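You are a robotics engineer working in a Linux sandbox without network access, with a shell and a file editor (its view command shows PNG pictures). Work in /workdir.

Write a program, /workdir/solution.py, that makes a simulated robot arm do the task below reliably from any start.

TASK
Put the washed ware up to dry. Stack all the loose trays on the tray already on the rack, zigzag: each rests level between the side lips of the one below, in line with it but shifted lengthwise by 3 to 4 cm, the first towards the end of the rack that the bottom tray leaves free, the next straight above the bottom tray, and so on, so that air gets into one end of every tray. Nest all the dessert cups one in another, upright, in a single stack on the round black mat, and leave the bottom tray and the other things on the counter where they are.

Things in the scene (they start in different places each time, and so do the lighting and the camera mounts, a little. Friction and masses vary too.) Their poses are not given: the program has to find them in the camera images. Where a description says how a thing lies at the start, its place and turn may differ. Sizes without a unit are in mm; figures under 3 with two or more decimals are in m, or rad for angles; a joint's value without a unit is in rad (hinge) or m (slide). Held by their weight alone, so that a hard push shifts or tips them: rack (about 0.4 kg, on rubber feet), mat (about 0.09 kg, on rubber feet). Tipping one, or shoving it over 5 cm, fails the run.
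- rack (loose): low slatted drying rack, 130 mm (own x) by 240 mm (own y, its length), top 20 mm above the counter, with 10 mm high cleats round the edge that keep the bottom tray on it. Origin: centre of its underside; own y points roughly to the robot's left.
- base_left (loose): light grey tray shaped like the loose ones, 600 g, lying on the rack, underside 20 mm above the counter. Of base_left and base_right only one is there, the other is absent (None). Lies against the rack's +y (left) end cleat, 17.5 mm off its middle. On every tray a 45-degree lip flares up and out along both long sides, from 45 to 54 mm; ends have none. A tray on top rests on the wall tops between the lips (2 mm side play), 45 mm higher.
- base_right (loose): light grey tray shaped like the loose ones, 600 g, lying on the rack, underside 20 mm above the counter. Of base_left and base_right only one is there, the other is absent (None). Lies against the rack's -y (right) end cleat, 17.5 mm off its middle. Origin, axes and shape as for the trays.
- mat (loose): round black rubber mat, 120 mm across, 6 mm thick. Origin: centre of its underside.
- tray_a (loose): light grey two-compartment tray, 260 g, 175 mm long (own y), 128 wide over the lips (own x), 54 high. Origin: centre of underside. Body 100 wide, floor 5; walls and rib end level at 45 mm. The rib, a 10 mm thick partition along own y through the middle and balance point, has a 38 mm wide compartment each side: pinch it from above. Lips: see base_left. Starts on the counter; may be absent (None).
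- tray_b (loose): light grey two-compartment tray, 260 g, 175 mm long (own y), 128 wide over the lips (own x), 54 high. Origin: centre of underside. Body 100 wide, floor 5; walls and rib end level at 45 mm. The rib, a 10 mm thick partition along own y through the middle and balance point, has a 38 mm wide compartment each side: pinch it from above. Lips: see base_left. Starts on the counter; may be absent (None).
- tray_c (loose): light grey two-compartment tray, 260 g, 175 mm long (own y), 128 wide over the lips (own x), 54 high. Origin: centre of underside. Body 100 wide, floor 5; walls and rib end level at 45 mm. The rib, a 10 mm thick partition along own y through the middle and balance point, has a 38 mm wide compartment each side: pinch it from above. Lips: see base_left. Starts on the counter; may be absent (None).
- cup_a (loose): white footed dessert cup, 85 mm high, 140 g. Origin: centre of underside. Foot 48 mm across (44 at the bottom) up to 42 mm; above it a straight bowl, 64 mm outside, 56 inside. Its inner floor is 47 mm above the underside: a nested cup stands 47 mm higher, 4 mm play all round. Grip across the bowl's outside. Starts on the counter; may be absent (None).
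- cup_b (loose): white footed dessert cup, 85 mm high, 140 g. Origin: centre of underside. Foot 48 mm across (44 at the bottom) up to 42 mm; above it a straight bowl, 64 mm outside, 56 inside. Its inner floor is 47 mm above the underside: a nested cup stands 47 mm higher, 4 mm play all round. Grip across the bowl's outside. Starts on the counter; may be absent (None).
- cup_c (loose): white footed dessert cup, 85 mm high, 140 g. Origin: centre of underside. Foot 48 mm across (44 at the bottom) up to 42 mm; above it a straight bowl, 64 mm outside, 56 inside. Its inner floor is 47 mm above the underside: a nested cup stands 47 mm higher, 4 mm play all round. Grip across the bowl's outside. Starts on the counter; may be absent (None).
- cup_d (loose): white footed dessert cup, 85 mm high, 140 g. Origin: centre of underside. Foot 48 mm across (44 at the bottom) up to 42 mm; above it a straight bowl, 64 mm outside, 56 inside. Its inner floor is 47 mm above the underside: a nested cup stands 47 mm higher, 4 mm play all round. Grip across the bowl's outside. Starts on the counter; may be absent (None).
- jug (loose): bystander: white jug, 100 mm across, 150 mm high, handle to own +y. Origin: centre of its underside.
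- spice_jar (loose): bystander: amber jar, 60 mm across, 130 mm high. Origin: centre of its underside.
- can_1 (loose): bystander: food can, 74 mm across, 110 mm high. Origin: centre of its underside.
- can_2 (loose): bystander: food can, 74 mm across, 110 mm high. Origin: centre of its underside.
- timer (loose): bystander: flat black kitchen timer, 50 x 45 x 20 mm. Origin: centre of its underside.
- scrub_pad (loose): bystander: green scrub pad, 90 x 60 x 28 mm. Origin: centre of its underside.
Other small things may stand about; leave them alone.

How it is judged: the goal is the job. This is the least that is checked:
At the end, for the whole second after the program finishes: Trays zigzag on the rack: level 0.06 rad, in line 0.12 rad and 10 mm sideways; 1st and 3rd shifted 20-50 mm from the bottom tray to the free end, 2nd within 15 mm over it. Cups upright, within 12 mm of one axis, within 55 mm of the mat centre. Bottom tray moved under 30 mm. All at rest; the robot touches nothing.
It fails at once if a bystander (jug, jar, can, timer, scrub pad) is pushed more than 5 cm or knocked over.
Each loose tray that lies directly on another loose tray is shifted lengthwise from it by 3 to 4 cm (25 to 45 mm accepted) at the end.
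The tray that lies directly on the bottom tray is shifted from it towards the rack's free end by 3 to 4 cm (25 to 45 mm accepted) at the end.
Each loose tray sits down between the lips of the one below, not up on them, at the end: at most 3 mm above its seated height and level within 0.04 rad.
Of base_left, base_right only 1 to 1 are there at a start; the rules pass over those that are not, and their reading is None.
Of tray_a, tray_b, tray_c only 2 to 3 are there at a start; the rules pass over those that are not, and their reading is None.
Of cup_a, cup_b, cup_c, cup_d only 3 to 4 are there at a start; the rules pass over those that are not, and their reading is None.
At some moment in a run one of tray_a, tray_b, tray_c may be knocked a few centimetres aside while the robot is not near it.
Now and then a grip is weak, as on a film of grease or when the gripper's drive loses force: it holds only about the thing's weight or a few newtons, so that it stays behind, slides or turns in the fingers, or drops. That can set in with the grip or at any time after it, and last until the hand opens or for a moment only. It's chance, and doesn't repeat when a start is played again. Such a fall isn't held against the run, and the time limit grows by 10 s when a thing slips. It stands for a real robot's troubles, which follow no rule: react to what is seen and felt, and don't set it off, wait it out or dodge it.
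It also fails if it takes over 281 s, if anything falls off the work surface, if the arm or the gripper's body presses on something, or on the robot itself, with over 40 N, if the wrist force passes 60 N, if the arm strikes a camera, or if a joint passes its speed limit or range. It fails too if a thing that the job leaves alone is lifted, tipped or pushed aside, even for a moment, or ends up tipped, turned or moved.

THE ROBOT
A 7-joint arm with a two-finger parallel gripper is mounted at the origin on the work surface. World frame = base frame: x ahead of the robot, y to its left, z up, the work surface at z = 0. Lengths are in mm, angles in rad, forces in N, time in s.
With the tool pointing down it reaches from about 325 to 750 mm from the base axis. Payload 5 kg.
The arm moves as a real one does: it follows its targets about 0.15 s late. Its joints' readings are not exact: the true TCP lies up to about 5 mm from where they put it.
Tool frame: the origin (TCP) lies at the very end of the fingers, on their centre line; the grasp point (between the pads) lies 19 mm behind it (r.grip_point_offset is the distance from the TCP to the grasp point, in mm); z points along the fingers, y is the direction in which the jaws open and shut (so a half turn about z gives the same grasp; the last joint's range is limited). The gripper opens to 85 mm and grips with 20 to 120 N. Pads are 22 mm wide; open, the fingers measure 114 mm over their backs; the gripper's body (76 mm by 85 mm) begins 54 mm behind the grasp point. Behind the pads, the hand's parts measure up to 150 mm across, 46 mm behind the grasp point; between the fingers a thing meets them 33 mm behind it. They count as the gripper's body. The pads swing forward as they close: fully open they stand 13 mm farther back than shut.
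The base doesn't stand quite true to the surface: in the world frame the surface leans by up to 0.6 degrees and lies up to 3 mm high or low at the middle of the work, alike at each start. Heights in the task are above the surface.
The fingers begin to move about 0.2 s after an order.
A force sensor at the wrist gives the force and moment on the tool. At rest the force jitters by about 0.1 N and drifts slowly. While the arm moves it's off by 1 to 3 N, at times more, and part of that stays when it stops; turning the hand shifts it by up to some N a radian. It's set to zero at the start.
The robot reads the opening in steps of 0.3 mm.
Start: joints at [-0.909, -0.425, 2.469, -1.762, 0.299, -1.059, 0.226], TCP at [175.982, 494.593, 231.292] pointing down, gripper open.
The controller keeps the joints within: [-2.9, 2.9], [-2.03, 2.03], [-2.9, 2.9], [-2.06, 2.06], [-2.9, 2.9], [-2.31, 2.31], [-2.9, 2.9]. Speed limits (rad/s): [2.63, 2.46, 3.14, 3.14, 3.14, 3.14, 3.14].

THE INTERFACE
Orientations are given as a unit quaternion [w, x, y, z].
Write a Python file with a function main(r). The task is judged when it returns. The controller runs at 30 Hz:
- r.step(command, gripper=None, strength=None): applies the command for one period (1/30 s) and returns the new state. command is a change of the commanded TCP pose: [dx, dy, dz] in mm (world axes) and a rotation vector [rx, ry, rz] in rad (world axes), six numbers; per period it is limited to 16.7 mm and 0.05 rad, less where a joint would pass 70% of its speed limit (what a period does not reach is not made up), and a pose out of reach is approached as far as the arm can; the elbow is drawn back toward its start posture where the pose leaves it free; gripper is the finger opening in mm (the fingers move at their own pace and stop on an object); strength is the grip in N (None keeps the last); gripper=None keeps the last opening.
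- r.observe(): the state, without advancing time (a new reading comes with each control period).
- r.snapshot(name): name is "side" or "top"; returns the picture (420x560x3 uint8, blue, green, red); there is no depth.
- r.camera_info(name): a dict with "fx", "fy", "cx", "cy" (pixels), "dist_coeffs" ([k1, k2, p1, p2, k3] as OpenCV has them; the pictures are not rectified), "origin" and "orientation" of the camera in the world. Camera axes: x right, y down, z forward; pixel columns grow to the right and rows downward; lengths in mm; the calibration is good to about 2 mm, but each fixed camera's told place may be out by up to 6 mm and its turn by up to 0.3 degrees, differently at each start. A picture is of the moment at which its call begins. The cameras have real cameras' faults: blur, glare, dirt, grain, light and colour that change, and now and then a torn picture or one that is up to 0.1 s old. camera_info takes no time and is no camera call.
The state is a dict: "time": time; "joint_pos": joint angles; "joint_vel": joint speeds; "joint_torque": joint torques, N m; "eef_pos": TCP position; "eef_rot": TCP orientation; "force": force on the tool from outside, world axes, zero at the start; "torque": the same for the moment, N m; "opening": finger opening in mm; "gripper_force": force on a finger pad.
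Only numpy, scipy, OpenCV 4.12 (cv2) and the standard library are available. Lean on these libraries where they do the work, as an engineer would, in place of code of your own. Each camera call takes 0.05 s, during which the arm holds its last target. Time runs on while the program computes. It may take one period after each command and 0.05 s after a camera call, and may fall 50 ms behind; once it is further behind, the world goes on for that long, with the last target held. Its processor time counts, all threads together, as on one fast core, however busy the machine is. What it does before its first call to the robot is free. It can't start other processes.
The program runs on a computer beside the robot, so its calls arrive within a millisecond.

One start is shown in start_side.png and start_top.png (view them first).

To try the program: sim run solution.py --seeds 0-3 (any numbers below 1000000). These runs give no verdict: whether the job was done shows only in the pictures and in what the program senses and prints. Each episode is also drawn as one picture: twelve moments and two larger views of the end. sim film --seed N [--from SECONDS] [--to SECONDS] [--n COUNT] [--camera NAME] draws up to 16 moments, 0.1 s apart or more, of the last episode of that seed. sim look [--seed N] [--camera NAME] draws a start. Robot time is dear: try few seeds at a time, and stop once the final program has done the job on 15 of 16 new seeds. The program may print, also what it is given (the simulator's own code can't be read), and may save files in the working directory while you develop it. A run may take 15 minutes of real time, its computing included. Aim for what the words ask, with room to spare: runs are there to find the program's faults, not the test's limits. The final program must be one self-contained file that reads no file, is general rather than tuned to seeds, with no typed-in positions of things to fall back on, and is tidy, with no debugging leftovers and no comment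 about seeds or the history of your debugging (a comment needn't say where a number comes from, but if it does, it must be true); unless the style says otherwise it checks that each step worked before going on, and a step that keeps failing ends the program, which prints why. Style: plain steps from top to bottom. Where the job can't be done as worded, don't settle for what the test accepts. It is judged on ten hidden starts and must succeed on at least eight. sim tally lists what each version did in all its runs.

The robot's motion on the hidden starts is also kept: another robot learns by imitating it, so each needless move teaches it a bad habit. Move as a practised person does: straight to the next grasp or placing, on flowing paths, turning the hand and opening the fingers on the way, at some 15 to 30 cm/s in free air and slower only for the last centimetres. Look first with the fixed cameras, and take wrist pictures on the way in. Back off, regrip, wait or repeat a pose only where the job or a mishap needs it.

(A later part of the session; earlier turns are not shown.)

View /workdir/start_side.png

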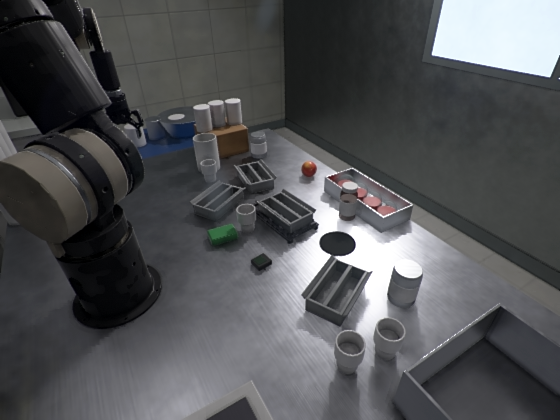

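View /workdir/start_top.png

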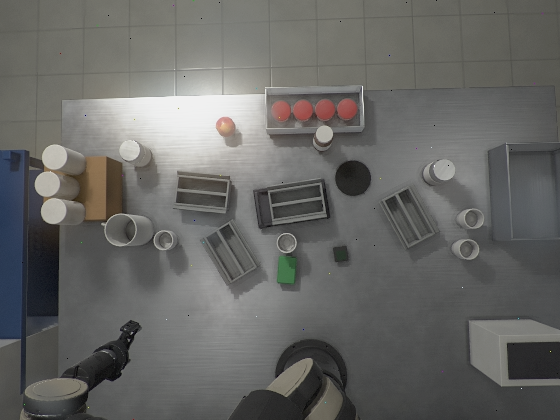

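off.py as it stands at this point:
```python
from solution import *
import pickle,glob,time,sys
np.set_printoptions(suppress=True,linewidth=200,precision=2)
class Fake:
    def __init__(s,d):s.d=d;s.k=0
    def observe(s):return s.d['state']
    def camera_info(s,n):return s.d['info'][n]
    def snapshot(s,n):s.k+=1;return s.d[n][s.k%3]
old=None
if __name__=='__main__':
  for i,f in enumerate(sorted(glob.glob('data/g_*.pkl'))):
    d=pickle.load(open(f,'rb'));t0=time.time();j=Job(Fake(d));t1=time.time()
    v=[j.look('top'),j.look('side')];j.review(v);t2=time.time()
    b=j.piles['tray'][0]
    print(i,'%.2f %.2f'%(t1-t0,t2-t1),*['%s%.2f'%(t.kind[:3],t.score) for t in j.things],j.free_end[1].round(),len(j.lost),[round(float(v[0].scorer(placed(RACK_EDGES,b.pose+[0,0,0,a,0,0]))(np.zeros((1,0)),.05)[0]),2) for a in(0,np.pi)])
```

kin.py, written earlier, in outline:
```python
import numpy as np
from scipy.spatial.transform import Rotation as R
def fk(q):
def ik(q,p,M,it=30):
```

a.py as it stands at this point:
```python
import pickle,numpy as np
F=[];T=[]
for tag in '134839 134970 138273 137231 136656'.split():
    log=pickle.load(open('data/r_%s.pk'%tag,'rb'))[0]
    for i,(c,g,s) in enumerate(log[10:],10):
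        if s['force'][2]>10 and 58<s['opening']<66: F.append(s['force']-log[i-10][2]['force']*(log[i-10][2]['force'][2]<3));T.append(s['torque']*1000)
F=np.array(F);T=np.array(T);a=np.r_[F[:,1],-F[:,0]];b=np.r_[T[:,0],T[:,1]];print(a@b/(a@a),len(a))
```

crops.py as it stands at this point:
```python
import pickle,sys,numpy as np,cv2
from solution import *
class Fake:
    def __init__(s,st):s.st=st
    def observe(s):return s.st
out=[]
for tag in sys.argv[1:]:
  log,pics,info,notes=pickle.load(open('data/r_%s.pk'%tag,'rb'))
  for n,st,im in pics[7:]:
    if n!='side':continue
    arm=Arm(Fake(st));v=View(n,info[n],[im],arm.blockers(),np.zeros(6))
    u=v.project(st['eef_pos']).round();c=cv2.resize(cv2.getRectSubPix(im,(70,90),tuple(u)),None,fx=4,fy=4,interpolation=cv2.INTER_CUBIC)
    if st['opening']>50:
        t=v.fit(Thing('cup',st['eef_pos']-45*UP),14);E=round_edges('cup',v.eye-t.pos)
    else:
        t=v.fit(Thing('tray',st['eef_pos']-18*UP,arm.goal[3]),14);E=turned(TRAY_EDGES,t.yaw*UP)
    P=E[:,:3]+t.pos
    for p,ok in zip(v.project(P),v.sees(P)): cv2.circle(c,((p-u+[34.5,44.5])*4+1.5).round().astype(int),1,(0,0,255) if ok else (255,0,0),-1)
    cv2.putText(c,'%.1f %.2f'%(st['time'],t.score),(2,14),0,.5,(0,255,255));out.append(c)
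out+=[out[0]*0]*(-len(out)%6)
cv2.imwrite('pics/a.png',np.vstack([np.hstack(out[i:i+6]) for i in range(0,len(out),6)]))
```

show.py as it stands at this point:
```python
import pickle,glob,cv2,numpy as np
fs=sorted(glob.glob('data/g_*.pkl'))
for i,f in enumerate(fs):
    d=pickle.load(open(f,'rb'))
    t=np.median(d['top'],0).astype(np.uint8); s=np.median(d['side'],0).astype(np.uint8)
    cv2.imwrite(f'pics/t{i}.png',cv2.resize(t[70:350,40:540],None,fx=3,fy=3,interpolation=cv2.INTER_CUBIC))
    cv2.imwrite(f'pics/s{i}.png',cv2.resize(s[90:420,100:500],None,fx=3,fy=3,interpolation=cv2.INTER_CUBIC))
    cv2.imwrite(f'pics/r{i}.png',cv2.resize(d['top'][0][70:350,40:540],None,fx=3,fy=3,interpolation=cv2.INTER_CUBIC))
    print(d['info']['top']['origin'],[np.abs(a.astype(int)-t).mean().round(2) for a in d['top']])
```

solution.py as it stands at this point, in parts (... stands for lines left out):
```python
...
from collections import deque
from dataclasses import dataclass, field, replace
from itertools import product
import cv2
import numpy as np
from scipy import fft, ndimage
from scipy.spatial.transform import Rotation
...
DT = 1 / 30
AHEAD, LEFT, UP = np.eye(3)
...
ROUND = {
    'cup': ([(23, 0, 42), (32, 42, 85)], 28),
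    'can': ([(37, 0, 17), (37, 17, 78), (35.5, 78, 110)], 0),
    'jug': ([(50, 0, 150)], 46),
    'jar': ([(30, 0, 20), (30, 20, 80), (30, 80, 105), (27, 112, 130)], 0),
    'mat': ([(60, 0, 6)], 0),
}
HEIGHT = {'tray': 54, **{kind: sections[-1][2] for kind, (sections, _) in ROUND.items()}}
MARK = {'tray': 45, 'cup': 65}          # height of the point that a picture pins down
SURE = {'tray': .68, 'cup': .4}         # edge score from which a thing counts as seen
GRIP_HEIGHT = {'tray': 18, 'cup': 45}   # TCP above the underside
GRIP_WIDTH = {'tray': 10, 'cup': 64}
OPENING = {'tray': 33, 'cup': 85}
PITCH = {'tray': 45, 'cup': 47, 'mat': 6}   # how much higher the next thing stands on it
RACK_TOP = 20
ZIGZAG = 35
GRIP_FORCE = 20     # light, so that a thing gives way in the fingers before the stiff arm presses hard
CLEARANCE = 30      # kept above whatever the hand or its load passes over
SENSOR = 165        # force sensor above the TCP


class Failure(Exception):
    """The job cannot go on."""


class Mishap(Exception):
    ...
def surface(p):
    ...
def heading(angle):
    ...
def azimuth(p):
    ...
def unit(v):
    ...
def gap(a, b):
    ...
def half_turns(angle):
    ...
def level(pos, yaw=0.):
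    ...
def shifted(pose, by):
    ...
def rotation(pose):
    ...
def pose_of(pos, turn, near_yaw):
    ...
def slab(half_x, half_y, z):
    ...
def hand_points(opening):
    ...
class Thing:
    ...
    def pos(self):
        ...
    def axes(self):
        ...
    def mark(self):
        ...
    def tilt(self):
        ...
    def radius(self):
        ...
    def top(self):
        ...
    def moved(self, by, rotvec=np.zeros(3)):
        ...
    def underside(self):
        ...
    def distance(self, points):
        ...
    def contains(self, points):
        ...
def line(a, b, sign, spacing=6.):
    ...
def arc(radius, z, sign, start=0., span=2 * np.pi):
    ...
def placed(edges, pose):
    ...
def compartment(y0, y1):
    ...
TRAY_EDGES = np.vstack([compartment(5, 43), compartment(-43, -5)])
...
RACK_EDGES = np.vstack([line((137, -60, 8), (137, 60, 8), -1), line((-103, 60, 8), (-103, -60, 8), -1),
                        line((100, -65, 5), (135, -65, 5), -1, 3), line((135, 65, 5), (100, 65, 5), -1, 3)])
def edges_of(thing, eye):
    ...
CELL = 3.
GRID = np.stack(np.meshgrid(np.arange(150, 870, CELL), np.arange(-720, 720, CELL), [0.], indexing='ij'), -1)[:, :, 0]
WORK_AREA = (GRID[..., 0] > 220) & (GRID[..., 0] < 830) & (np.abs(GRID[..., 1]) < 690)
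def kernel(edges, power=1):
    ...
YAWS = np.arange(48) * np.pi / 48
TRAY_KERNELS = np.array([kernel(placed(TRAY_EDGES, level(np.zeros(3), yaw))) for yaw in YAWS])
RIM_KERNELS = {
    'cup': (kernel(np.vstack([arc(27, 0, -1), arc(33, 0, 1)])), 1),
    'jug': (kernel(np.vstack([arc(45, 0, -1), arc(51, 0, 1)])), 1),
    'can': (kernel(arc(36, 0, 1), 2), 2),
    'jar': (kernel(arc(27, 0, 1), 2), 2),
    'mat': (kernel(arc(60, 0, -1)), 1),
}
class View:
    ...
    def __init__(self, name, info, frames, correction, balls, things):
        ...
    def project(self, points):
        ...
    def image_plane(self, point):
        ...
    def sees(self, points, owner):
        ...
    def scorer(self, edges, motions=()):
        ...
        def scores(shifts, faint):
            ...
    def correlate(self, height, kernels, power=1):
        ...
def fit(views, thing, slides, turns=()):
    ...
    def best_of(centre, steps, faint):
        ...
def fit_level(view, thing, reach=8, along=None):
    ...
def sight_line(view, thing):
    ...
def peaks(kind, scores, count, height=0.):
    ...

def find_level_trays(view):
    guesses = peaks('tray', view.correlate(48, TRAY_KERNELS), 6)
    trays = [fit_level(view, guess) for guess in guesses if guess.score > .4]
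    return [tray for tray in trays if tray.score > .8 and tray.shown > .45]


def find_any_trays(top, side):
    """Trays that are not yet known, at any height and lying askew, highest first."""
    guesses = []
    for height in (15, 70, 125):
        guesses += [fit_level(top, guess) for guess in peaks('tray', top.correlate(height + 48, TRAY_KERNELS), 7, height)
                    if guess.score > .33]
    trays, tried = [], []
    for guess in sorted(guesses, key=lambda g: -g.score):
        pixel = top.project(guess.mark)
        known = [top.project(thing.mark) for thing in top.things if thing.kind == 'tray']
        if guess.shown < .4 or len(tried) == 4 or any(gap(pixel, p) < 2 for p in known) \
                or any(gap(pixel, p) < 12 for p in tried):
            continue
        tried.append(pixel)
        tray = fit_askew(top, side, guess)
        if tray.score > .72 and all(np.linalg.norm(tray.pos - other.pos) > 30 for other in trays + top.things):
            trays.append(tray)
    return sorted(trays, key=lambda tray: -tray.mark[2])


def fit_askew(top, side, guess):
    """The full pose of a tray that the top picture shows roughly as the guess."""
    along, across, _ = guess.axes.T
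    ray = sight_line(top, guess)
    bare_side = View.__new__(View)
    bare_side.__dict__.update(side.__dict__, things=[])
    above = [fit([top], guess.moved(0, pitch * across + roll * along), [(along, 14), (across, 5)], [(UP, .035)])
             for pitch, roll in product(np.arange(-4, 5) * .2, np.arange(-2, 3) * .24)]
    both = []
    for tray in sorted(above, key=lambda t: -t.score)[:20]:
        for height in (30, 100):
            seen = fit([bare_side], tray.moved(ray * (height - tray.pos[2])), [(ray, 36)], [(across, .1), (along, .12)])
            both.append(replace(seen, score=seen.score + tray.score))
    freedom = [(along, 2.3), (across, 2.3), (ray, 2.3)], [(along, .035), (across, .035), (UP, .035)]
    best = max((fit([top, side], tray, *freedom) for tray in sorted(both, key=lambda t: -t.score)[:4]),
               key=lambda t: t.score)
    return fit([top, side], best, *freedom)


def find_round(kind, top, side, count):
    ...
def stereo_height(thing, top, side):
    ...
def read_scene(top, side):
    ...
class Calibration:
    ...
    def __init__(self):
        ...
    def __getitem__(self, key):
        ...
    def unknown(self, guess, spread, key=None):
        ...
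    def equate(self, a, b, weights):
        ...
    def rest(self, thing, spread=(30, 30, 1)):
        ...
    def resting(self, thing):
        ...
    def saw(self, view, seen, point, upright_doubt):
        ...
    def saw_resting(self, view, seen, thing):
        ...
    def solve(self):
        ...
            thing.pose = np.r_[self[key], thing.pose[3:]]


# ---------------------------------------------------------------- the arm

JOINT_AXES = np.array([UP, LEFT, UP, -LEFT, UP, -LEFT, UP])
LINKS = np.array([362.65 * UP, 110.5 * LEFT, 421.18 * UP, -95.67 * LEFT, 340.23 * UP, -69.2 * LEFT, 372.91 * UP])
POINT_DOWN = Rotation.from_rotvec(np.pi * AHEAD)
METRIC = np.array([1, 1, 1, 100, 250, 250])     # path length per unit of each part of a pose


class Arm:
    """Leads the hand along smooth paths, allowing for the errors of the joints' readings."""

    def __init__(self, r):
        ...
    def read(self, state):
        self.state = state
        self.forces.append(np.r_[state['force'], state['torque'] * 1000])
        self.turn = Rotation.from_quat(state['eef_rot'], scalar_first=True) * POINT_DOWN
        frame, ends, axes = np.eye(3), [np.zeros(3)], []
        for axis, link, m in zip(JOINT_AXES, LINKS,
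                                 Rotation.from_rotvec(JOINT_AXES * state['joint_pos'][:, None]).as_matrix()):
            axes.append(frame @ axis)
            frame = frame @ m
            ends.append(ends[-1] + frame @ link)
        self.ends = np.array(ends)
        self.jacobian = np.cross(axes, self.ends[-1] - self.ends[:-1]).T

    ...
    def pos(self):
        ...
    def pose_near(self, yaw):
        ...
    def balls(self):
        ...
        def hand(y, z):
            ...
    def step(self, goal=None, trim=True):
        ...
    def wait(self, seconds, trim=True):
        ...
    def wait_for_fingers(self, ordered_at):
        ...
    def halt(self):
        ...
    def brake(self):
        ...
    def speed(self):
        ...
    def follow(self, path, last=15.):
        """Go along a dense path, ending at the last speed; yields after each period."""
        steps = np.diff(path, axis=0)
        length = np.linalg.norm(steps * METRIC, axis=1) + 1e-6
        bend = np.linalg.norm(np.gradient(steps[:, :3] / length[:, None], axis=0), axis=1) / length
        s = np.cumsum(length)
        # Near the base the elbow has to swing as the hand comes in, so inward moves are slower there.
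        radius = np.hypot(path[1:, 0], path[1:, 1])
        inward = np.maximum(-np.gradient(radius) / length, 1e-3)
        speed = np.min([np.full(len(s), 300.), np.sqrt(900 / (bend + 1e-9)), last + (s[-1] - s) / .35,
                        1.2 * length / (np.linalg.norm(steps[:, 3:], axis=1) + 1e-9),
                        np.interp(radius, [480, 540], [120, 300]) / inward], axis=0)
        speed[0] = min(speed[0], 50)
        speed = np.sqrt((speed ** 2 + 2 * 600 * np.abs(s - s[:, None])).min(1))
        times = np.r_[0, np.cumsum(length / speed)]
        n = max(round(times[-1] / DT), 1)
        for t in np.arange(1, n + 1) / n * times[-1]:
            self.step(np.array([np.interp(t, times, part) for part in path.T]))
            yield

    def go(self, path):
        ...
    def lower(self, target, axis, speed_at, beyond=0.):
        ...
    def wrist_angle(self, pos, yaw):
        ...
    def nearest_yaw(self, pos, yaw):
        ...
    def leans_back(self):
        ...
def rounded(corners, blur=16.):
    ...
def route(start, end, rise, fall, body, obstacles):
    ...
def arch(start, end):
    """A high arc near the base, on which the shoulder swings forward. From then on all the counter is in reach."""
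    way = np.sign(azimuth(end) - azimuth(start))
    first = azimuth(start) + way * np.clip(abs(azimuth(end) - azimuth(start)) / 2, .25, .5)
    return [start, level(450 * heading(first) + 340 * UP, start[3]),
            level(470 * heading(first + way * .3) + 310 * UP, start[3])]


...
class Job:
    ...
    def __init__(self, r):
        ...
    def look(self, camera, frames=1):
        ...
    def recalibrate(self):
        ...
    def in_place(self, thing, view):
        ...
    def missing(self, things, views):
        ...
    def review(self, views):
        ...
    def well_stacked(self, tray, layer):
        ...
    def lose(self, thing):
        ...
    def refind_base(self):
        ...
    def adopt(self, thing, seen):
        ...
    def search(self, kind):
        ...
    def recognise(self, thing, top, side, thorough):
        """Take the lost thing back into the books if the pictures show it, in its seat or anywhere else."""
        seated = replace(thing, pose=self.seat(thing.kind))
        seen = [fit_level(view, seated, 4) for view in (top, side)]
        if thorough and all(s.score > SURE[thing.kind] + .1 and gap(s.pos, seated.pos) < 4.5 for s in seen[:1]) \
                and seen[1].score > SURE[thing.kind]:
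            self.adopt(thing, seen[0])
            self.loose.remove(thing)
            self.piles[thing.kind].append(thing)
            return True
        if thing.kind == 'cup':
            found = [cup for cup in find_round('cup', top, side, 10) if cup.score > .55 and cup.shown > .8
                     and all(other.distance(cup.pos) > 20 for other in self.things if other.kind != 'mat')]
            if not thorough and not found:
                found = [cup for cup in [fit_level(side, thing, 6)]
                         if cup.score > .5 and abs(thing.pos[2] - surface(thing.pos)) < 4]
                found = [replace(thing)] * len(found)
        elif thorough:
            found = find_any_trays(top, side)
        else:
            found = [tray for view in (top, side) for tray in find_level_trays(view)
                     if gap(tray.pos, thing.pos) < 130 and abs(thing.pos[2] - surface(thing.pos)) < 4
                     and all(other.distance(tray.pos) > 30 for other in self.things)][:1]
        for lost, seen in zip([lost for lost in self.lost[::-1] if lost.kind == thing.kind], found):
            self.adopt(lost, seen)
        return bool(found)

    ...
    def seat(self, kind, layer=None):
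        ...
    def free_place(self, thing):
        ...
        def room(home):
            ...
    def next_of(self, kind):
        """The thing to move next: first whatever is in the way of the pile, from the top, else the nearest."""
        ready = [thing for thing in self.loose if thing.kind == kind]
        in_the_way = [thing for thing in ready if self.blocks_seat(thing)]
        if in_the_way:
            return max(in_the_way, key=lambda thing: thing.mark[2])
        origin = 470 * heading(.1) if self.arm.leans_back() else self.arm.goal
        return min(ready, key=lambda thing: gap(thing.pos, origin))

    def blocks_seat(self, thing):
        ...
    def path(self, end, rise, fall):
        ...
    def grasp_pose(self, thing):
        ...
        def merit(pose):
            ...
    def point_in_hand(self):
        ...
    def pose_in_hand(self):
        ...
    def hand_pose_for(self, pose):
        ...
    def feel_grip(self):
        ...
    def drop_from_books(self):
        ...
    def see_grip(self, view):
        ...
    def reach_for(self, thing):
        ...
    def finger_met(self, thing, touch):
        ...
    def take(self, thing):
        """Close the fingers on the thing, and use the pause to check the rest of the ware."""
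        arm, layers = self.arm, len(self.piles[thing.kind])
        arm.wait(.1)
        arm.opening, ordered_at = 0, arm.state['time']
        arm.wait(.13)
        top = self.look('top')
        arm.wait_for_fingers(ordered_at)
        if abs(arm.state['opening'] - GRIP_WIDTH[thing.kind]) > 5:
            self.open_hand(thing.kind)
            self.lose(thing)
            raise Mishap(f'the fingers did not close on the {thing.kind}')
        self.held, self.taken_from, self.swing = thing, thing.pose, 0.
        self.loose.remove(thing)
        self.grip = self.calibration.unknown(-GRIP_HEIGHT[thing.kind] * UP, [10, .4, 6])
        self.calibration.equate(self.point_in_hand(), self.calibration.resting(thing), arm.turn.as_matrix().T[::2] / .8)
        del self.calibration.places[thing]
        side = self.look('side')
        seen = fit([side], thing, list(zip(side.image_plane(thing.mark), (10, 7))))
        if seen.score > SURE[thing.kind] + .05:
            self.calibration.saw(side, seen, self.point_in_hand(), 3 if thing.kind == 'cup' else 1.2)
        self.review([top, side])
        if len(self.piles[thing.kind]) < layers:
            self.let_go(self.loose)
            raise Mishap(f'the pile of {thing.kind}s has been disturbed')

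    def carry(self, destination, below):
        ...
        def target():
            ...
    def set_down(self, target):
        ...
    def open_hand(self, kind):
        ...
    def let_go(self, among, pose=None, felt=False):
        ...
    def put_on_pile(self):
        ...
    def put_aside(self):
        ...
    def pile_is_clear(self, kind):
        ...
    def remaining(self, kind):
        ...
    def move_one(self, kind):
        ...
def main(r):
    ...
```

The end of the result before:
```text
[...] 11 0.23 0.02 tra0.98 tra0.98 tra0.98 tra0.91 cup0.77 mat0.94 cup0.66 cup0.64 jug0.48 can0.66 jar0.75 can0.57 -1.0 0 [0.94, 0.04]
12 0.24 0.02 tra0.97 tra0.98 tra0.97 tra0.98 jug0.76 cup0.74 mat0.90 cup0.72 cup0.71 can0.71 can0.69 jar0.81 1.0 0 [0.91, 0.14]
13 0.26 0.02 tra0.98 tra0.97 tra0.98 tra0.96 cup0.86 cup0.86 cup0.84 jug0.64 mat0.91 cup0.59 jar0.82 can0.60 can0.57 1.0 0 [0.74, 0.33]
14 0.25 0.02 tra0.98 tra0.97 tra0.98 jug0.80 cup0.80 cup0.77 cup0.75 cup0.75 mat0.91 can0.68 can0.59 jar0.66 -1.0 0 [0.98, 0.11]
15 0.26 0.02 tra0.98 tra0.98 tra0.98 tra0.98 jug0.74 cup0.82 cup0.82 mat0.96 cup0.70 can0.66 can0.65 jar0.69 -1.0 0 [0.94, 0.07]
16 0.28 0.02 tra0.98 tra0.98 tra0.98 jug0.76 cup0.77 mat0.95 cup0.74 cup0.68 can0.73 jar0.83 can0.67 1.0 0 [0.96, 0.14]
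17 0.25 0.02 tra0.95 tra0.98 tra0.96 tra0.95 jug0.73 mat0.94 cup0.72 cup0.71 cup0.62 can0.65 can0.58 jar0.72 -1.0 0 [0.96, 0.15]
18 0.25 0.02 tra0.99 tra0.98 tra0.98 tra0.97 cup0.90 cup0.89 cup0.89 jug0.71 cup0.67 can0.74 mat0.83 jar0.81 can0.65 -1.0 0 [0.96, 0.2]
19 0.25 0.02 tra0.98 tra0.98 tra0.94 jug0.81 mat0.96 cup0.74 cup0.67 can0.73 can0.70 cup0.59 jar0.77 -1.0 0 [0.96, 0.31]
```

```bash
cd /workdir; sed -i 's/^SENSOR = 165 /SENSOR = 152 /' solution.py; cat > a.py <<'E'
from off import *
out=[]
for tag in('138273','137231','134970','134839'):
    log,pics,info,notes=pickle.load(open('data/r_%s.pk'%tag,'rb'))
    d=dict(state=pics[0][1],info=info,top=[p[2] for p in pics[:3]],side=[p[2] for p in pics[3:6]])
    F=Fake(d);j=Job(F);d.update(top=[p[2] for p in pics[-6:-3]],side=[p[2] for p in pics[-3:]]);j.arm.read(pics[-1][1])
    j.things=[t for t in j.things if t not in j.loose]
    top,side=j.look('top',3),j.look('side',3);t0=time.time();tr=find_any_trays(top,side)
    print(tag,time.time()-t0,j.piles['tray'][0].pose,*[(t.pose,t.score,t.shown) for t in tr],sep='\n  ')
    z=[]
    for v in(top,side):
        u=v.project(j.piles['tray'][0].pos+[0,60,40]).round();c=cv2.resize(cv2.getRectSubPix(d[v.name][0],(200,130),tuple(u)),None,fx=3,fy=3,interpolation=cv2.INTER_CUBIC)
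        for t in tr:
            for p in v.project(edges_of(t,v.eye)[:,:3]): cv2.circle(c,((p-u+[99.5,64.5])*3+1).round().astype(int),1,(0,0,255))
        z.append(c)
    out.append(np.hstack(z))
cv2.imwrite('pics/a.png',np.vstack(out))
E
OMP_NUM_THREADS=1 python3 a.py
cat > surr.py <<'E'
from off import *
import kin
from multiprocessing import Pool
class Sur(Fake):
    def __init__(s,d): s.d=d;s.k=0;s.q=kin.Q0.copy();s.h=[s.q]*5;s.t=0;s.Q=[]
    def observe(s):
        q=np.mean(s.h[-6:-3],0);P,M,_=kin.fk(q)
        return dict(time=s.t,joint_pos=q,eef_pos=P,eef_rot=Rotation.from_matrix(M).as_quat(scalar_first=True),force=np.zeros(3),torque=np.zeros(3),opening=85.)
    def step(s,c,gripper=None,strength=None):
        s.q=kin.ctrl(s.q,c,iters=2);s.h.append(s.q);s.t+=DT;return s.observe()
def run(f):
    F=Sur(pickle.load(open(f,'rb')));j=Job(F);a=j.arm;o=[];errs=[0]
    def mv(p,last):
        for _ in a.follow(p,last): errs.append(np.linalg.norm(a.state['eef_pos']-a.sent[-5][:3]))
    for kind in('cup','tray'):
        while j.remaining(kind):
            t=j.next_of(kind);g=j.grasp_pose(t);mv(j.path(shifted(g,70*UP),50,15),85);a.lower(g,UP,lambda h:45);a.wait(.6)
            pts=rotation(g).apply(hand_points(OPENING[kind])+8*UP)+g[:3]
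            room=min(np.min(x.distance(pts),where=pts[:,2]<x.top+5,initial=99) for x in j.things if x is not t)
            o.append('%s%d'%('A' if a.leans_back() else '',room))
            j.held=t;j.loose.remove(t);j.grip=j.calibration.unknown(-GRIP_HEIGHT[kind]*UP,[1,1,1])
            s=j.seat(kind);tg=j.hand_pose_for(level(s[:3],a.nearest_yaw(s[:3],s[3])));n=len(F.h)
            mv(j.path(shifted(tg,(j.piles[kind][-1].top-s[2]+30)*UP),40,12),60);a.lower(tg,UP,lambda h:30);a.wait(.5)
            o.append('%s(z%d)'%('A' if a.leans_back() else '',max(kin.fk(q)[0][2] for q in F.h[n:])));t.pose=s;j.piles[kind].append(t);j.held=None
    Q=np.array(F.h)
    return '%.0fs err %.0f v %.2f q %s minq2 %.2f %s'%(F.t,max(errs),(np.abs(np.diff(Q,axis=0))*30/kin.VL).max(),np.abs(Q).max(0).round(1),Q[150:,1].min(),' '.join(o))
if __name__=='__main__':
    with Pool(4) as P: print(*P.map(run,sorted(glob.glob('data/g_*.pkl'))),sep='\n')
E
OMP_NUM_THREADS=1 python3 surr.py
```

View /workdir/pics/a.png

```text
138273
  1.734640121459961
  [599.93  64.62  21.94   1.6    0.     0.  ]
  (array([597.42,  64.65,  66.12,   1.59,  -0.02,   0.02]), np.float32(0.9704499), 1.0)
  (array([593.36, 280.16,  14.79,   1.59,  -0.2 ,   0.02]), np.float32(0.8845686), 1.0)
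137231
  1.433847188949585
  [531.39 -43.4   21.59   1.44   0.     0.  ]
  (array([526.74,  -5.02,  90.61,   1.4 ,   0.25,   0.63]), np.float32(0.86288357), 1.0)
  (array([514.83, 134.05,  35.31,   0.72,  -0.28,   0.26]), np.float32(0.7901932), 1.0)
134970
  1.5288891792297363
  [645.34   0.14  22.66   1.44   0.     0.  ]
  (array([648.31,  44.38, 112.67,   1.47,  -0.01,   0.01]), np.float32(0.9728559), 1.0)
  (array([691.85, 213.14,  20.02,   1.49,  -0.12,  -0.03]), np.float32(0.76840985), 1.0)
134839
  1.5389442443847656
  [593.86  31.51  22.04   1.71   0.     0.  ]
  (array([587.98,  66.63,  67.48,   1.7 ,  -0.02,   0.03]), np.float32(0.95948225), 1.0)
  (array([584.21, 320.25,   3.2 ,   1.68,  -0.06,  -0.03]), np.float32(0.8688956), 1.0)
44s err 2 v 0.70 q [1.4 1.1 2.5 2.1 1.  1.4 1.4] minq2 0.14 35 (z105) 42 (z174) 27 (z221) 76 (z133) 81 (z178)
55s err 6 v 0.70 q [1.5 1.1 2.5 2.1 1.  1.7 1.8] minq2 0.38 31 (z104) 29 (z176) 35 (z223) 99 (z134) 69 (z178) 48 (z223)
65s err 13 v 0.70 q [1.4 1.1 2.5 2.1 1.  1.7 1.7] minq2 0.34 80 (z104) 49 (z174) 49 (z222) 32 (z268) 99 (z279) 28 (z181) 99 (z224)
52s err 3 v 0.55 q [1.4 1.1 2.5 2.1 1.  1.5 1.8] minq2 0.32 32 (z108) 45 (z175) 32 (z222) 28 (z268) 73 (z133) 99 (z179)
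67s err 19 v 0.70 q [2.1 1.5 2.7 2.1 1.6 1.6 1.7] minq2 -1.52 74 A(z105) A28 A(z329) 26 (z221) 42 (z268) 70 (z134) 99 (z179) 99 (z223)
59s err 17 v 0.70 q [2.1 1.1 2.7 2.1 1.3 1.6 2. ] minq2 -1.12 A60 A(z326) A34 A(z329) 60 (z221) 99 (z268) 99 (z134) 59 (z181)
55s err 1 v 0.45 q [1.6 1.1 2.5 2.1 1.  1.6 1.7] minq2 0.34 43 (z150) 47 (z180) 52 (z222) 71 (z232) 32 (z178) 50 (z223)
45s err 1 v 0.51 q [1.2 1.1 2.5 2.1 1.  1.5 2. ] minq2 0.39 99 (z104) 46 (z176) 32 (z223) 43 (z133) 99 (z178)
53s err 3 v 0.70 q [1.5 1.1 2.5 2.1 1.  1.8 2.1] minq2 0.45 44 (z150) 29 (z175) 27 (z222) 29 (z269) 99 (z133) 79 (z178)
54s err 19 v 0.70 q [1.4 1.1 2.5 2.1 1.  1.6 2.1] minq2 0.36 52 (z130) 32 (z175) 30 (z224) 60 (z235) 90 (z178) 53 (z224)
45s err 1 v 0.70 q [1.3 1.1 2.5 2.1 0.9 1.7 2.3] minq2 0.38 29 (z104) 45 (z176) 32 (z223) 99 (z134) 89 (z179)
54s err 13 v 0.70 q [1.4 1.1 2.5 2.1 1.  1.7 1.7] minq2 0.34 65 (z104) 25 (z176) 33 (z225) 64 (z235) 89 (z178) 99 (z223)
55s err 29 v 0.70 q [2.9 1.4 2.7 2.1 1.5 1.7 1.8] minq2 -1.39 A34 A(z326) A64 (z330) 32 (z222) 99 (z134) 94 (z180) 99 (z223)
62s err 6 v 0.67 q [1.4 1.1 2.5 2.1 1.  1.7 2.3] minq2 0.40 44 (z151) 47 (z176) 27 (z222) 24 (z269) 99 (z134) 30 (z179) 99 (z224)
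62s err 35 v 0.70 q [2.  1.2 2.7 2.1 1.4 1.6 1.7] minq2 -1.17 A99 A(z326) A29 A(z329) 69 (z221) 30 (z268) 44 (z280) 99 (z178)
53s err 1 v 0.70 q [1.3 1.  2.5 2.1 0.9 1.4 1.2] minq2 0.11 28 (z105) 30 (z174) 30 (z221) 58 (z133) 73 (z178) 99 (z223)
58s err 44 v 0.70 q [2.9 1.4 2.9 2.1 1.4 1.6 2. ] minq2 -1.38 A43 A(z326) A31 A(z329) A45 A(z330) A99 A(z327) A74 A(z329)
53s err 13 v 0.70 q [1.3 1.  2.5 2.1 0.9 1.6 2.4] minq2 0.30 44 (z104) 30 (z225) 34 (z222) 99 (z232) 99 (z179) 99 (z223)
76s err 126 v 0.70 q [2.9 1.4 2.9 2.1 1.5 1.6 2. ] minq2 -1.39 A47 A(z327) A29 A(z328) A32 A(z330) A73 A(z331) A89 (z326) 99 (z178) 99 (z223)
46s err 13 v 0.70 q [1.3 1.1 2.5 2.1 1.1 1.5 1.7] minq2 0.40 17 (z109) 29 (z176) 51 (z221) 83 (z133) 99 (z178)
```

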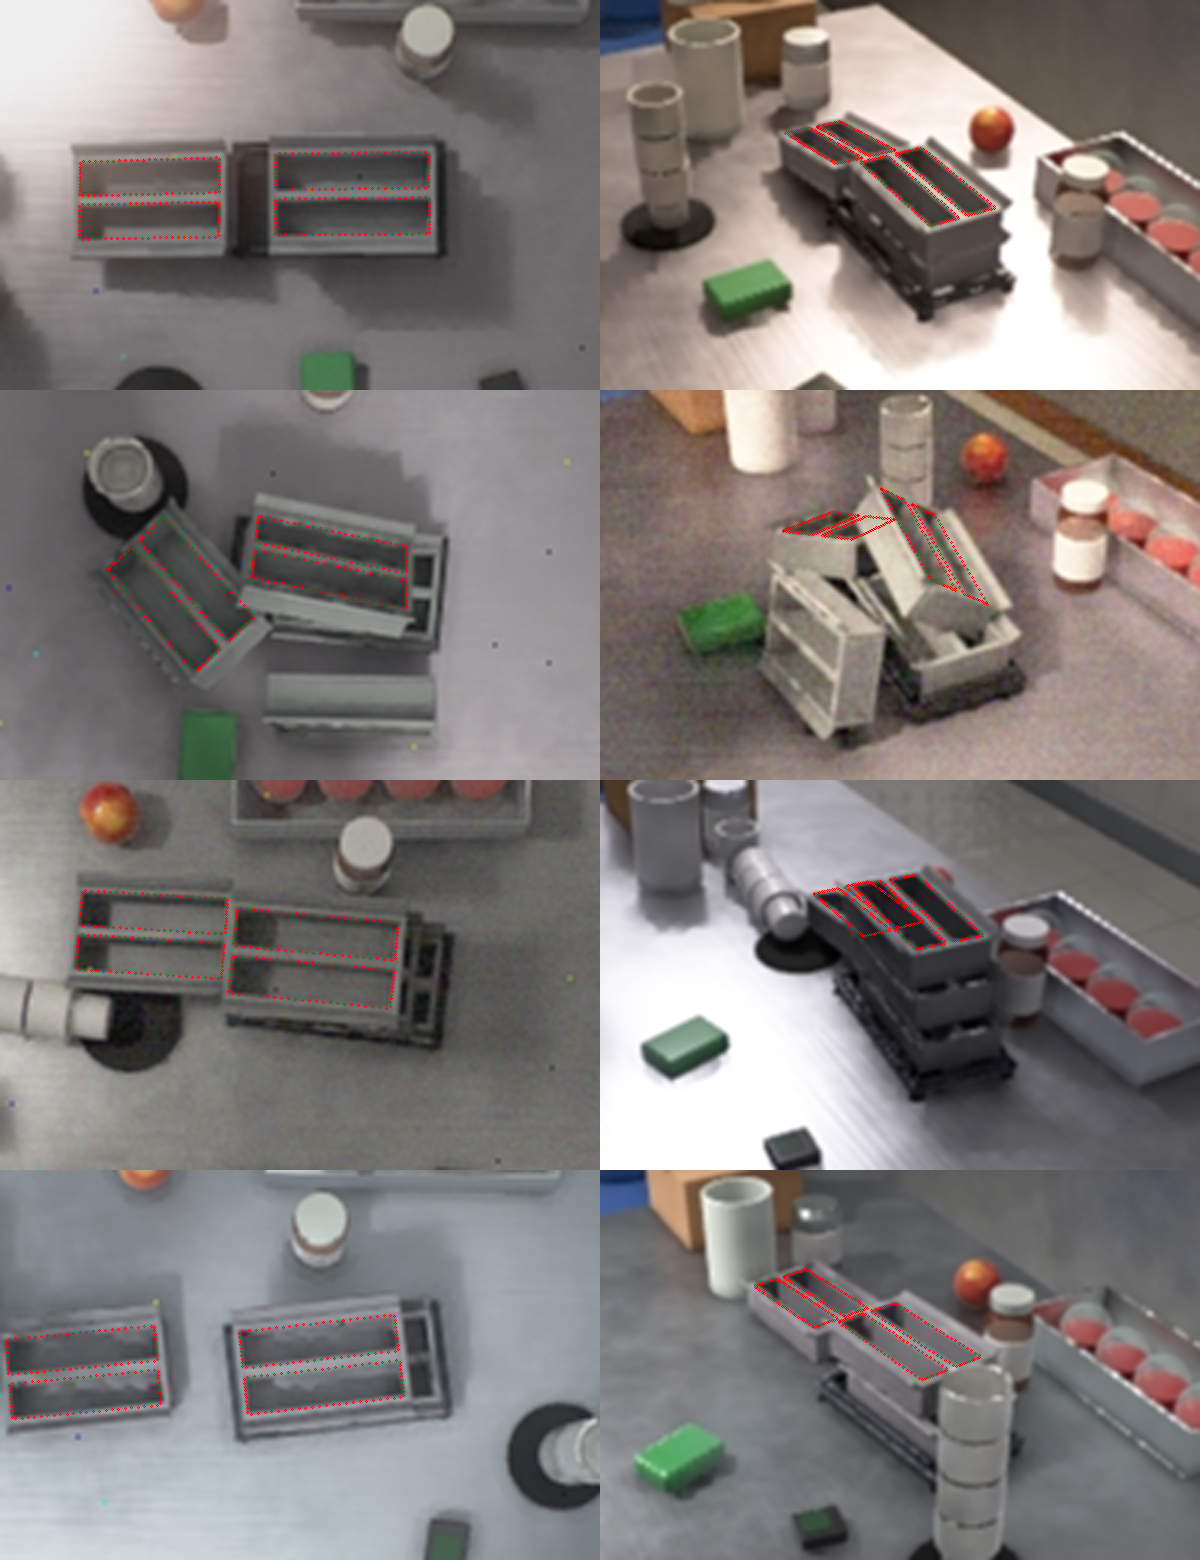

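```bash
cd /workdir; cat > a.py <<'E'
from surr import *
import solution,itertools
fs=sorted(glob.glob('data/g_*.pkl'))
D=pickle.load(open(fs[0],'rb'))
def trial(par,end,verbose=False):
    F=Sur(D);a=Arm(F);r1,a1,z1,r2,a2,z2=par
    end=level(end[0]*heading(end[1])+115*UP,end[2]);y=a.goal[3]
    over=[a.goal,level(r1*heading(a1)+z1*UP,y),level(r2*heading(a2)+z2*UP,y)]
    on=rounded(route(over[-1],end,0,15,hand_points(85),[]));p=rounded(np.vstack([rounded(over+[on[20]],40),on[21:]]));e=0
    for i,_ in enumerate(a.follow(p,85)):
        e=max(e,np.linalg.norm(a.state['eef_pos']-a.sent[-5][:3]))
        if verbose and i%6==0:print(a.goal[:4],np.hypot(*a.goal[:2]).round(),F.q)
    Q=np.array(F.h);return F.q[1]>0,e,F.t,(np.abs(np.diff(Q,axis=0))*30/kin.VL).max()
ENDS=[(r,az,az+.7-w) for r,az in((445,-.1),(470,.3),(450,.05),(500,-.7),(700,-.6)) for w in(-1.3,0,1.6)]
def ev(par):
    R=np.array([trial(par,e) for e in ENDS],float);return par,R[:,0].sum(),R[:,1].max().round(),R[:,2].mean().round(1),R[:,3].max().round(2)
if __name__=='__main__':
    trial((450,.73,340,470,.43,310),(460,0,-.3),True)
    with Pool(4) as P:
        for x in P.map(ev,[(r1,a1,z1,r2,a2,z2) for (r1,z1) in((450,340),(420,380),(440,400)) for a1,a2 in((.85,.55),(.7,.25)) for r2,z2 in((470,310),(520,300),(540,260))]):print(*x)
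E
OMP_NUM_THREADS=1 python3 a.py
```

```text
[176.86 493.5  232.06   1.23] 524.0 [-0.91 -0.42  2.47 -1.76  0.3  -1.06  0.23]
[189.65 477.89 240.77   1.23] 514.0 [-0.91 -0.4   2.46 -1.78  0.29 -1.06  0.22]
[216.58 445.03 259.11   1.23] 495.0 [-0.89 -0.32  2.42 -1.82  0.24 -1.09  0.21]
[251.53 402.37 282.92   1.23] 475.0 [-0.86 -0.18  2.35 -1.88  0.14 -1.14  0.21]
[286.6  359.59 306.56   1.23] 460.0 [-0.83  0.02  2.33 -1.92 -0.02 -1.23  0.28]
[322.8  315.84 326.19   1.23] 452.0 [-0.93  0.16  2.42 -1.92 -0.1  -1.34  0.29]
[361.65 270.4  329.05   1.23] 452.0 [-1.03  0.21  2.44 -1.91 -0.14 -1.4   0.21]
[399.58 225.52 316.82   1.21] 459.0 [-1.11  0.22  2.37 -1.92 -0.16 -1.38  0.09]
[428.08 181.15 292.78   1.07] 465.0 [-1.15  0.19  2.25 -1.95 -0.16 -1.32  0.  ]
[440.5  145.6  263.06   0.83] 464.0 [-1.16  0.13  2.08 -2.   -0.12 -1.21  0.04]
[447.03 114.76 234.72   0.59] 462.0 [-1.06  0.14  1.86 -2.06 -0.15 -1.12  0.18]
[452.22  83.8  206.39   0.35] 460.0 [-0.78  0.16  1.42 -2.06 -0.18 -1.06  0.24]
[456.14  52.73 178.06   0.11] 459.0 [-0.6   0.22  1.12 -2.06 -0.24 -1.    0.39]
[458.74  22.38 149.77  -0.13] 459.0 [-0.5   0.28  0.91 -2.06 -0.28 -0.92  0.55]
[459.75   5.2  126.43  -0.26] 460.0 [-0.44  0.34  0.77 -2.06 -0.31 -0.86  0.68]
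(450, 0.85, 340, 470, 0.55, 310) 13.0 49.0 3.2 0.7
(450, 0.85, 340, 520, 0.55, 300) 15.0 30.0 3.3 0.7
(450, 0.85, 340, 540, 0.55, 260) 0.0 30.0 3.4 0.7
(450, 0.7, 340, 470, 0.25, 310) 14.0 63.0 3.4 0.7
(450, 0.7, 340, 520, 0.25, 300) 15.0 33.0 3.5 0.7
(450, 0.7, 340, 540, 0.25, 260) 15.0 28.0 3.5 0.7
(420, 0.85, 380, 470, 0.55, 310) 14.0 45.0 3.4 0.7
(420, 0.85, 380, 520, 0.55, 300) 15.0 24.0 3.5 0.7
(420, 0.85, 380, 540, 0.55, 260) 15.0 21.0 3.6 0.7
(420, 0.7, 380, 470, 0.25, 310) 15.0 61.0 3.5 0.7
(420, 0.7, 380, 520, 0.25, 300) 15.0 36.0 3.6 0.7
(420, 0.7, 380, 540, 0.25, 260) 15.0 28.0 3.7 0.7
(440, 0.85, 400, 470, 0.55, 310) 14.0 49.0 3.4 0.7
(440, 0.85, 400, 520, 0.55, 300) 15.0 29.0 3.5 0.7
(440, 0.85, 400, 540, 0.55, 260) 15.0 20.0 3.6 0.7
(440, 0.7, 400, 470, 0.25, 310) 15.0 63.0 3.6 0.7
(440, 0.7, 400, 520, 0.25, 300) 15.0 35.0 3.6 0.7
(440, 0.7, 400, 540, 0.25, 260) 15.0 28.0 3.7 0.7
```

```bash
cd /workdir; python3 - <<'E'
s=open('solution.py').read()
def rep(a,b):
    global s
    assert s.count(a)==1,a
    s=s.replace(a,b)
rep("""        self.ends = np.array(ends)
""","""        self.ends, self.axes = np.array(ends), np.array(axes)
""")
rep("""        # Near the base the elbow has to swing as the hand comes in, so inward moves are slower there.
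        radius = np.hypot(path[1:, 0], path[1:, 1])
        inward = np.maximum(-np.gradient(radius) / length, 1e-3)
""","")
rep("""1e-9),
                        np.interp(radius, [480, 540], [120, 300]) / inward], axis=0)""","""1e-9)], axis=0)""")
rep("""        n = max(round(times[-1] / DT), 1)
        for t in np.arange(1, n + 1) / n * times[-1]:
            self.step(np.array([np.interp(t, times, part) for part in path.T]))
            yield
""","""
        def pose_at(t):
            return np.array([np.interp(t, times, part) for part in path.T])

        t, pace = 0., 1.
        while t < times[-1] - DT / 2:
            pace = np.clip(self.pace((pose_at(t + .25) - pose_at(t)) / .25), pace - .12, pace + .05)
            t += pace * DT
            self.step(pose_at(t))
            yield

    def pace(self, velocity):
        \"\"\"The share of a velocity that the joints can make. With the elbow folded up the whole arm has to swing.\"\"\"
        jacobian = np.vstack([self.jacobian, self.axes.T])
        twist = np.r_[velocity[:3], velocity[4:], velocity[3]]
        coming = np.linalg.pinv(jacobian) @ (np.r_[self.goal[:3] - self.pos, 0, 0, 0] + .2 * twist)
        rates = np.linalg.pinv(jacobian) @ twist
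        if self.state['joint_pos'][3] + coming[3] < ELBOW_LIMIT and rates[3] < 0:
            rates = np.linalg.pinv(np.delete(jacobian, 3, axis=1)) @ twist
        return np.clip(1.5 / (np.abs(rates).max() + 1e-9), .2, 1)
""")
rep("POINT_DOWN =","ELBOW_LIMIT = -2.06\nPOINT_DOWN =")
rep("""    return [start, level(450 * heading(first) + 340 * UP, start[3]),
            level(470 * heading(first + way * .3) + 310 * UP, start[3])]""","""    return [start, level(425 * heading(first) + 380 * UP, start[3]),
            level(540 * heading(first + way * .4) + 280 * UP, start[3])]""")
rep("/ 2, .25, .5)","/ 2, .25, .45)")
rep("""        origin = 470 * heading(.1) if self.arm.leans_back() else self.arm.goal
        return min(ready, key=lambda thing: gap(thing.pos, origin))""","""        if self.arm.leans_back():       # the arc that swings the shoulder comes down best far out and to the right
            ready = [thing for thing in ready if np.hypot(*thing.pos[:2]) > 520 and thing.pos[1] < 0] or ready
        return min(ready, key=lambda thing: gap(thing.pos, self.arm.goal))""")
rep("""    bare_side = View.__new__(View)
    bare_side.__dict__.update(side.__dict__, things=[])
""","")
rep("fit([bare_side]","fit([side]")
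rep("score=seen.score + tray.score","score=seen.score * min(1, 2 * seen.shown) + tray.score")
a=s.index("def find_any_trays");b=s.index("def fit_askew")
s=s[:a]+'''def find_stray_tray(top, side):
    """The clearest tray that is not yet known, at any height and lying askew, or None."""
    guesses = [fit_level(top, guess) for height in (15, 70, 125)
               for guess in peaks('tray', top.correlate(height + 48, TRAY_KERNELS), 7, height) if guess.score > .33]
    known = [top.project(thing.mark) for thing in top.things if thing.kind == 'tray']
    trays, tried = [], []
    for guess in sorted(guesses, key=lambda g: -g.score):
        pixel = top.project(guess.mark)
        if guess.shown > .4 and all(gap(pixel, p) > 12 for p in tried) and (
                guess.pos[2] > 60 or all(gap(pixel, p) > 2 for p in known)):
            tried.append(pixel)
            tray = fit_askew(top, side, guess)
            if tray.score > .72 and all(np.linalg.norm(tray.pos - other.pos) > 30 for other in top.things):
                trays.append(tray)
            if len(tried) == 4 or trays and trays[-1].score > .85:
                break
    best = max(trays, key=lambda tray: tray.score, default=None)
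    return replace(best, pose=level(best.pos, best.pose[3])) if best and best.tilt < .07 else best


'''+s[b:]
rep("found = find_any_trays(top, side)","found = [tray for tray in [find_stray_tray(top, side)] if tray]")
open('solution.py','w').write(s)
E
OMP_NUM_THREADS=1 python3 surr.py
```

```text
44s err 1 v 0.65 q [1.4 1.1 2.6 2.1 1.  1.5 1.4] minq2 0.22 37 (z161) 42 (z174) 38 (z220) 76 (z133) 81 (z178)
56s err 2 v 0.65 q [1.5 1.1 2.6 2.1 1.  1.7 1.8] minq2 0.37 31 (z104) 29 (z176) 35 (z223) 99 (z134) 69 (z178) 48 (z223)
66s err 5 v 0.65 q [1.3 1.1 2.6 2.1 1.  1.7 1.7] minq2 0.34 32 (z151) 65 (z174) 49 (z221) 32 (z268) 99 (z279) 28 (z181) 99 (z224)
54s err 2 v 0.65 q [1.3 1.1 2.6 2.1 1.  1.5 1.8] minq2 0.32 99 (z104) 32 (z175) 32 (z222) 28 (z268) 73 (z133) 99 (z179)
63s err 1 v 0.65 q [1.4 1.1 2.6 2.1 1.  1.6 1.8] minq2 0.31 32 (z150) 28 (z174) 70 (z221) 42 (z268) 70 (z134) 99 (z179) 99 (z223)
55s err 2 v 0.65 q [1.3 1.1 2.6 2.1 1.  1.6 2. ] minq2 0.24 59 (z130) 62 (z174) 34 (z221) 77 (z268) 99 (z134) 59 (z181)
55s err 1 v 0.65 q [1.6 1.1 2.6 2.1 1.  1.6 1.7] minq2 0.34 43 (z150) 47 (z180) 52 (z222) 71 (z231) 32 (z178) 50 (z223)
46s err 1 v 0.65 q [1.4 1.1 2.6 2.1 1.  1.5 2. ] minq2 0.39 80 (z104) 99 (z175) 32 (z223) 43 (z133) 99 (z178)
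56s err 1 v 0.65 q [1.5 1.1 2.6 2.1 1.  1.8 2.1] minq2 0.41 32 (z104) 27 (z187) 43 (z222) 29 (z269) 99 (z133) 79 (z178)
56s err 6 v 0.65 q [1.4 1.1 2.6 2.1 1.  1.6 2.1] minq2 0.36 32 (z104) 52 (z175) 30 (z224) 60 (z235) 90 (z178) 53 (z224)
46s err 1 v 0.65 q [1.3 1.1 2.6 2.1 0.9 1.7 2.3] minq2 0.38 29 (z104) 45 (z176) 32 (z223) 99 (z134) 89 (z179)
56s err 1 v 0.65 q [1.4 1.1 2.6 2.1 1.  1.7 1.7] minq2 0.34 25 (z145) 60 (z175) 33 (z225) 64 (z235) 89 (z178) 99 (z223)
55s err 3 v 0.65 q [1.5 1.1 2.6 2.1 1.  1.6 1.8] minq2 0.36 48 (z104) 38 (z175) 64 (z223) 99 (z134) 94 (z180) 99 (z223)
65s err 4 v 0.65 q [1.4 1.1 2.6 2.1 1.  1.7 2.3] minq2 0.40 47 (z104) 27 (z175) 44 (z223) 24 (z269) 99 (z134) 30 (z179) 99 (z224)
58s err 6 v 0.65 q [1.4 1.  2.6 2.1 1.  1.5 1.8] minq2 0.20 51 (z160) 29 (z174) 85 (z221) 70 (z268) 44 (z280) 99 (z178)
54s err 1 v 0.65 q [1.4 1.1 2.6 2.1 0.9 1.5 1.2] minq2 0.15 30 (z160) 30 (z174) 28 (z220) 58 (z133) 73 (z178) 99 (z223)
46s err 5 v 0.65 q [1.2 1.1 2.6 2.1 1.  1.6 1.8] minq2 0.35 45 (z150) 31 (z174) 29 (z221) 99 (z133) 74 (z178)
55s err 2 v 0.65 q [1.3 1.  2.6 2.1 1.  1.6 2.4] minq2 0.30 34 (z130) 30 (z225) 77 (z221) 99 (z232) 99 (z179) 99 (z223)
66s err 4 v 0.65 q [1.4 1.1 2.6 2.1 1.  1.7 1.9] minq2 0.34 34 (z150) 29 (z175) 47 (z221) 73 (z268) 89 (z133) 99 (z178) 99 (z223)
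47s err 1 v 0.65 q [1.4 1.1 2.6 2.1 1.1 1.5 1.7] minq2 0.40 29 (z150) 17 (z174) 51 (z221) 83 (z133) 99 (z178)
```

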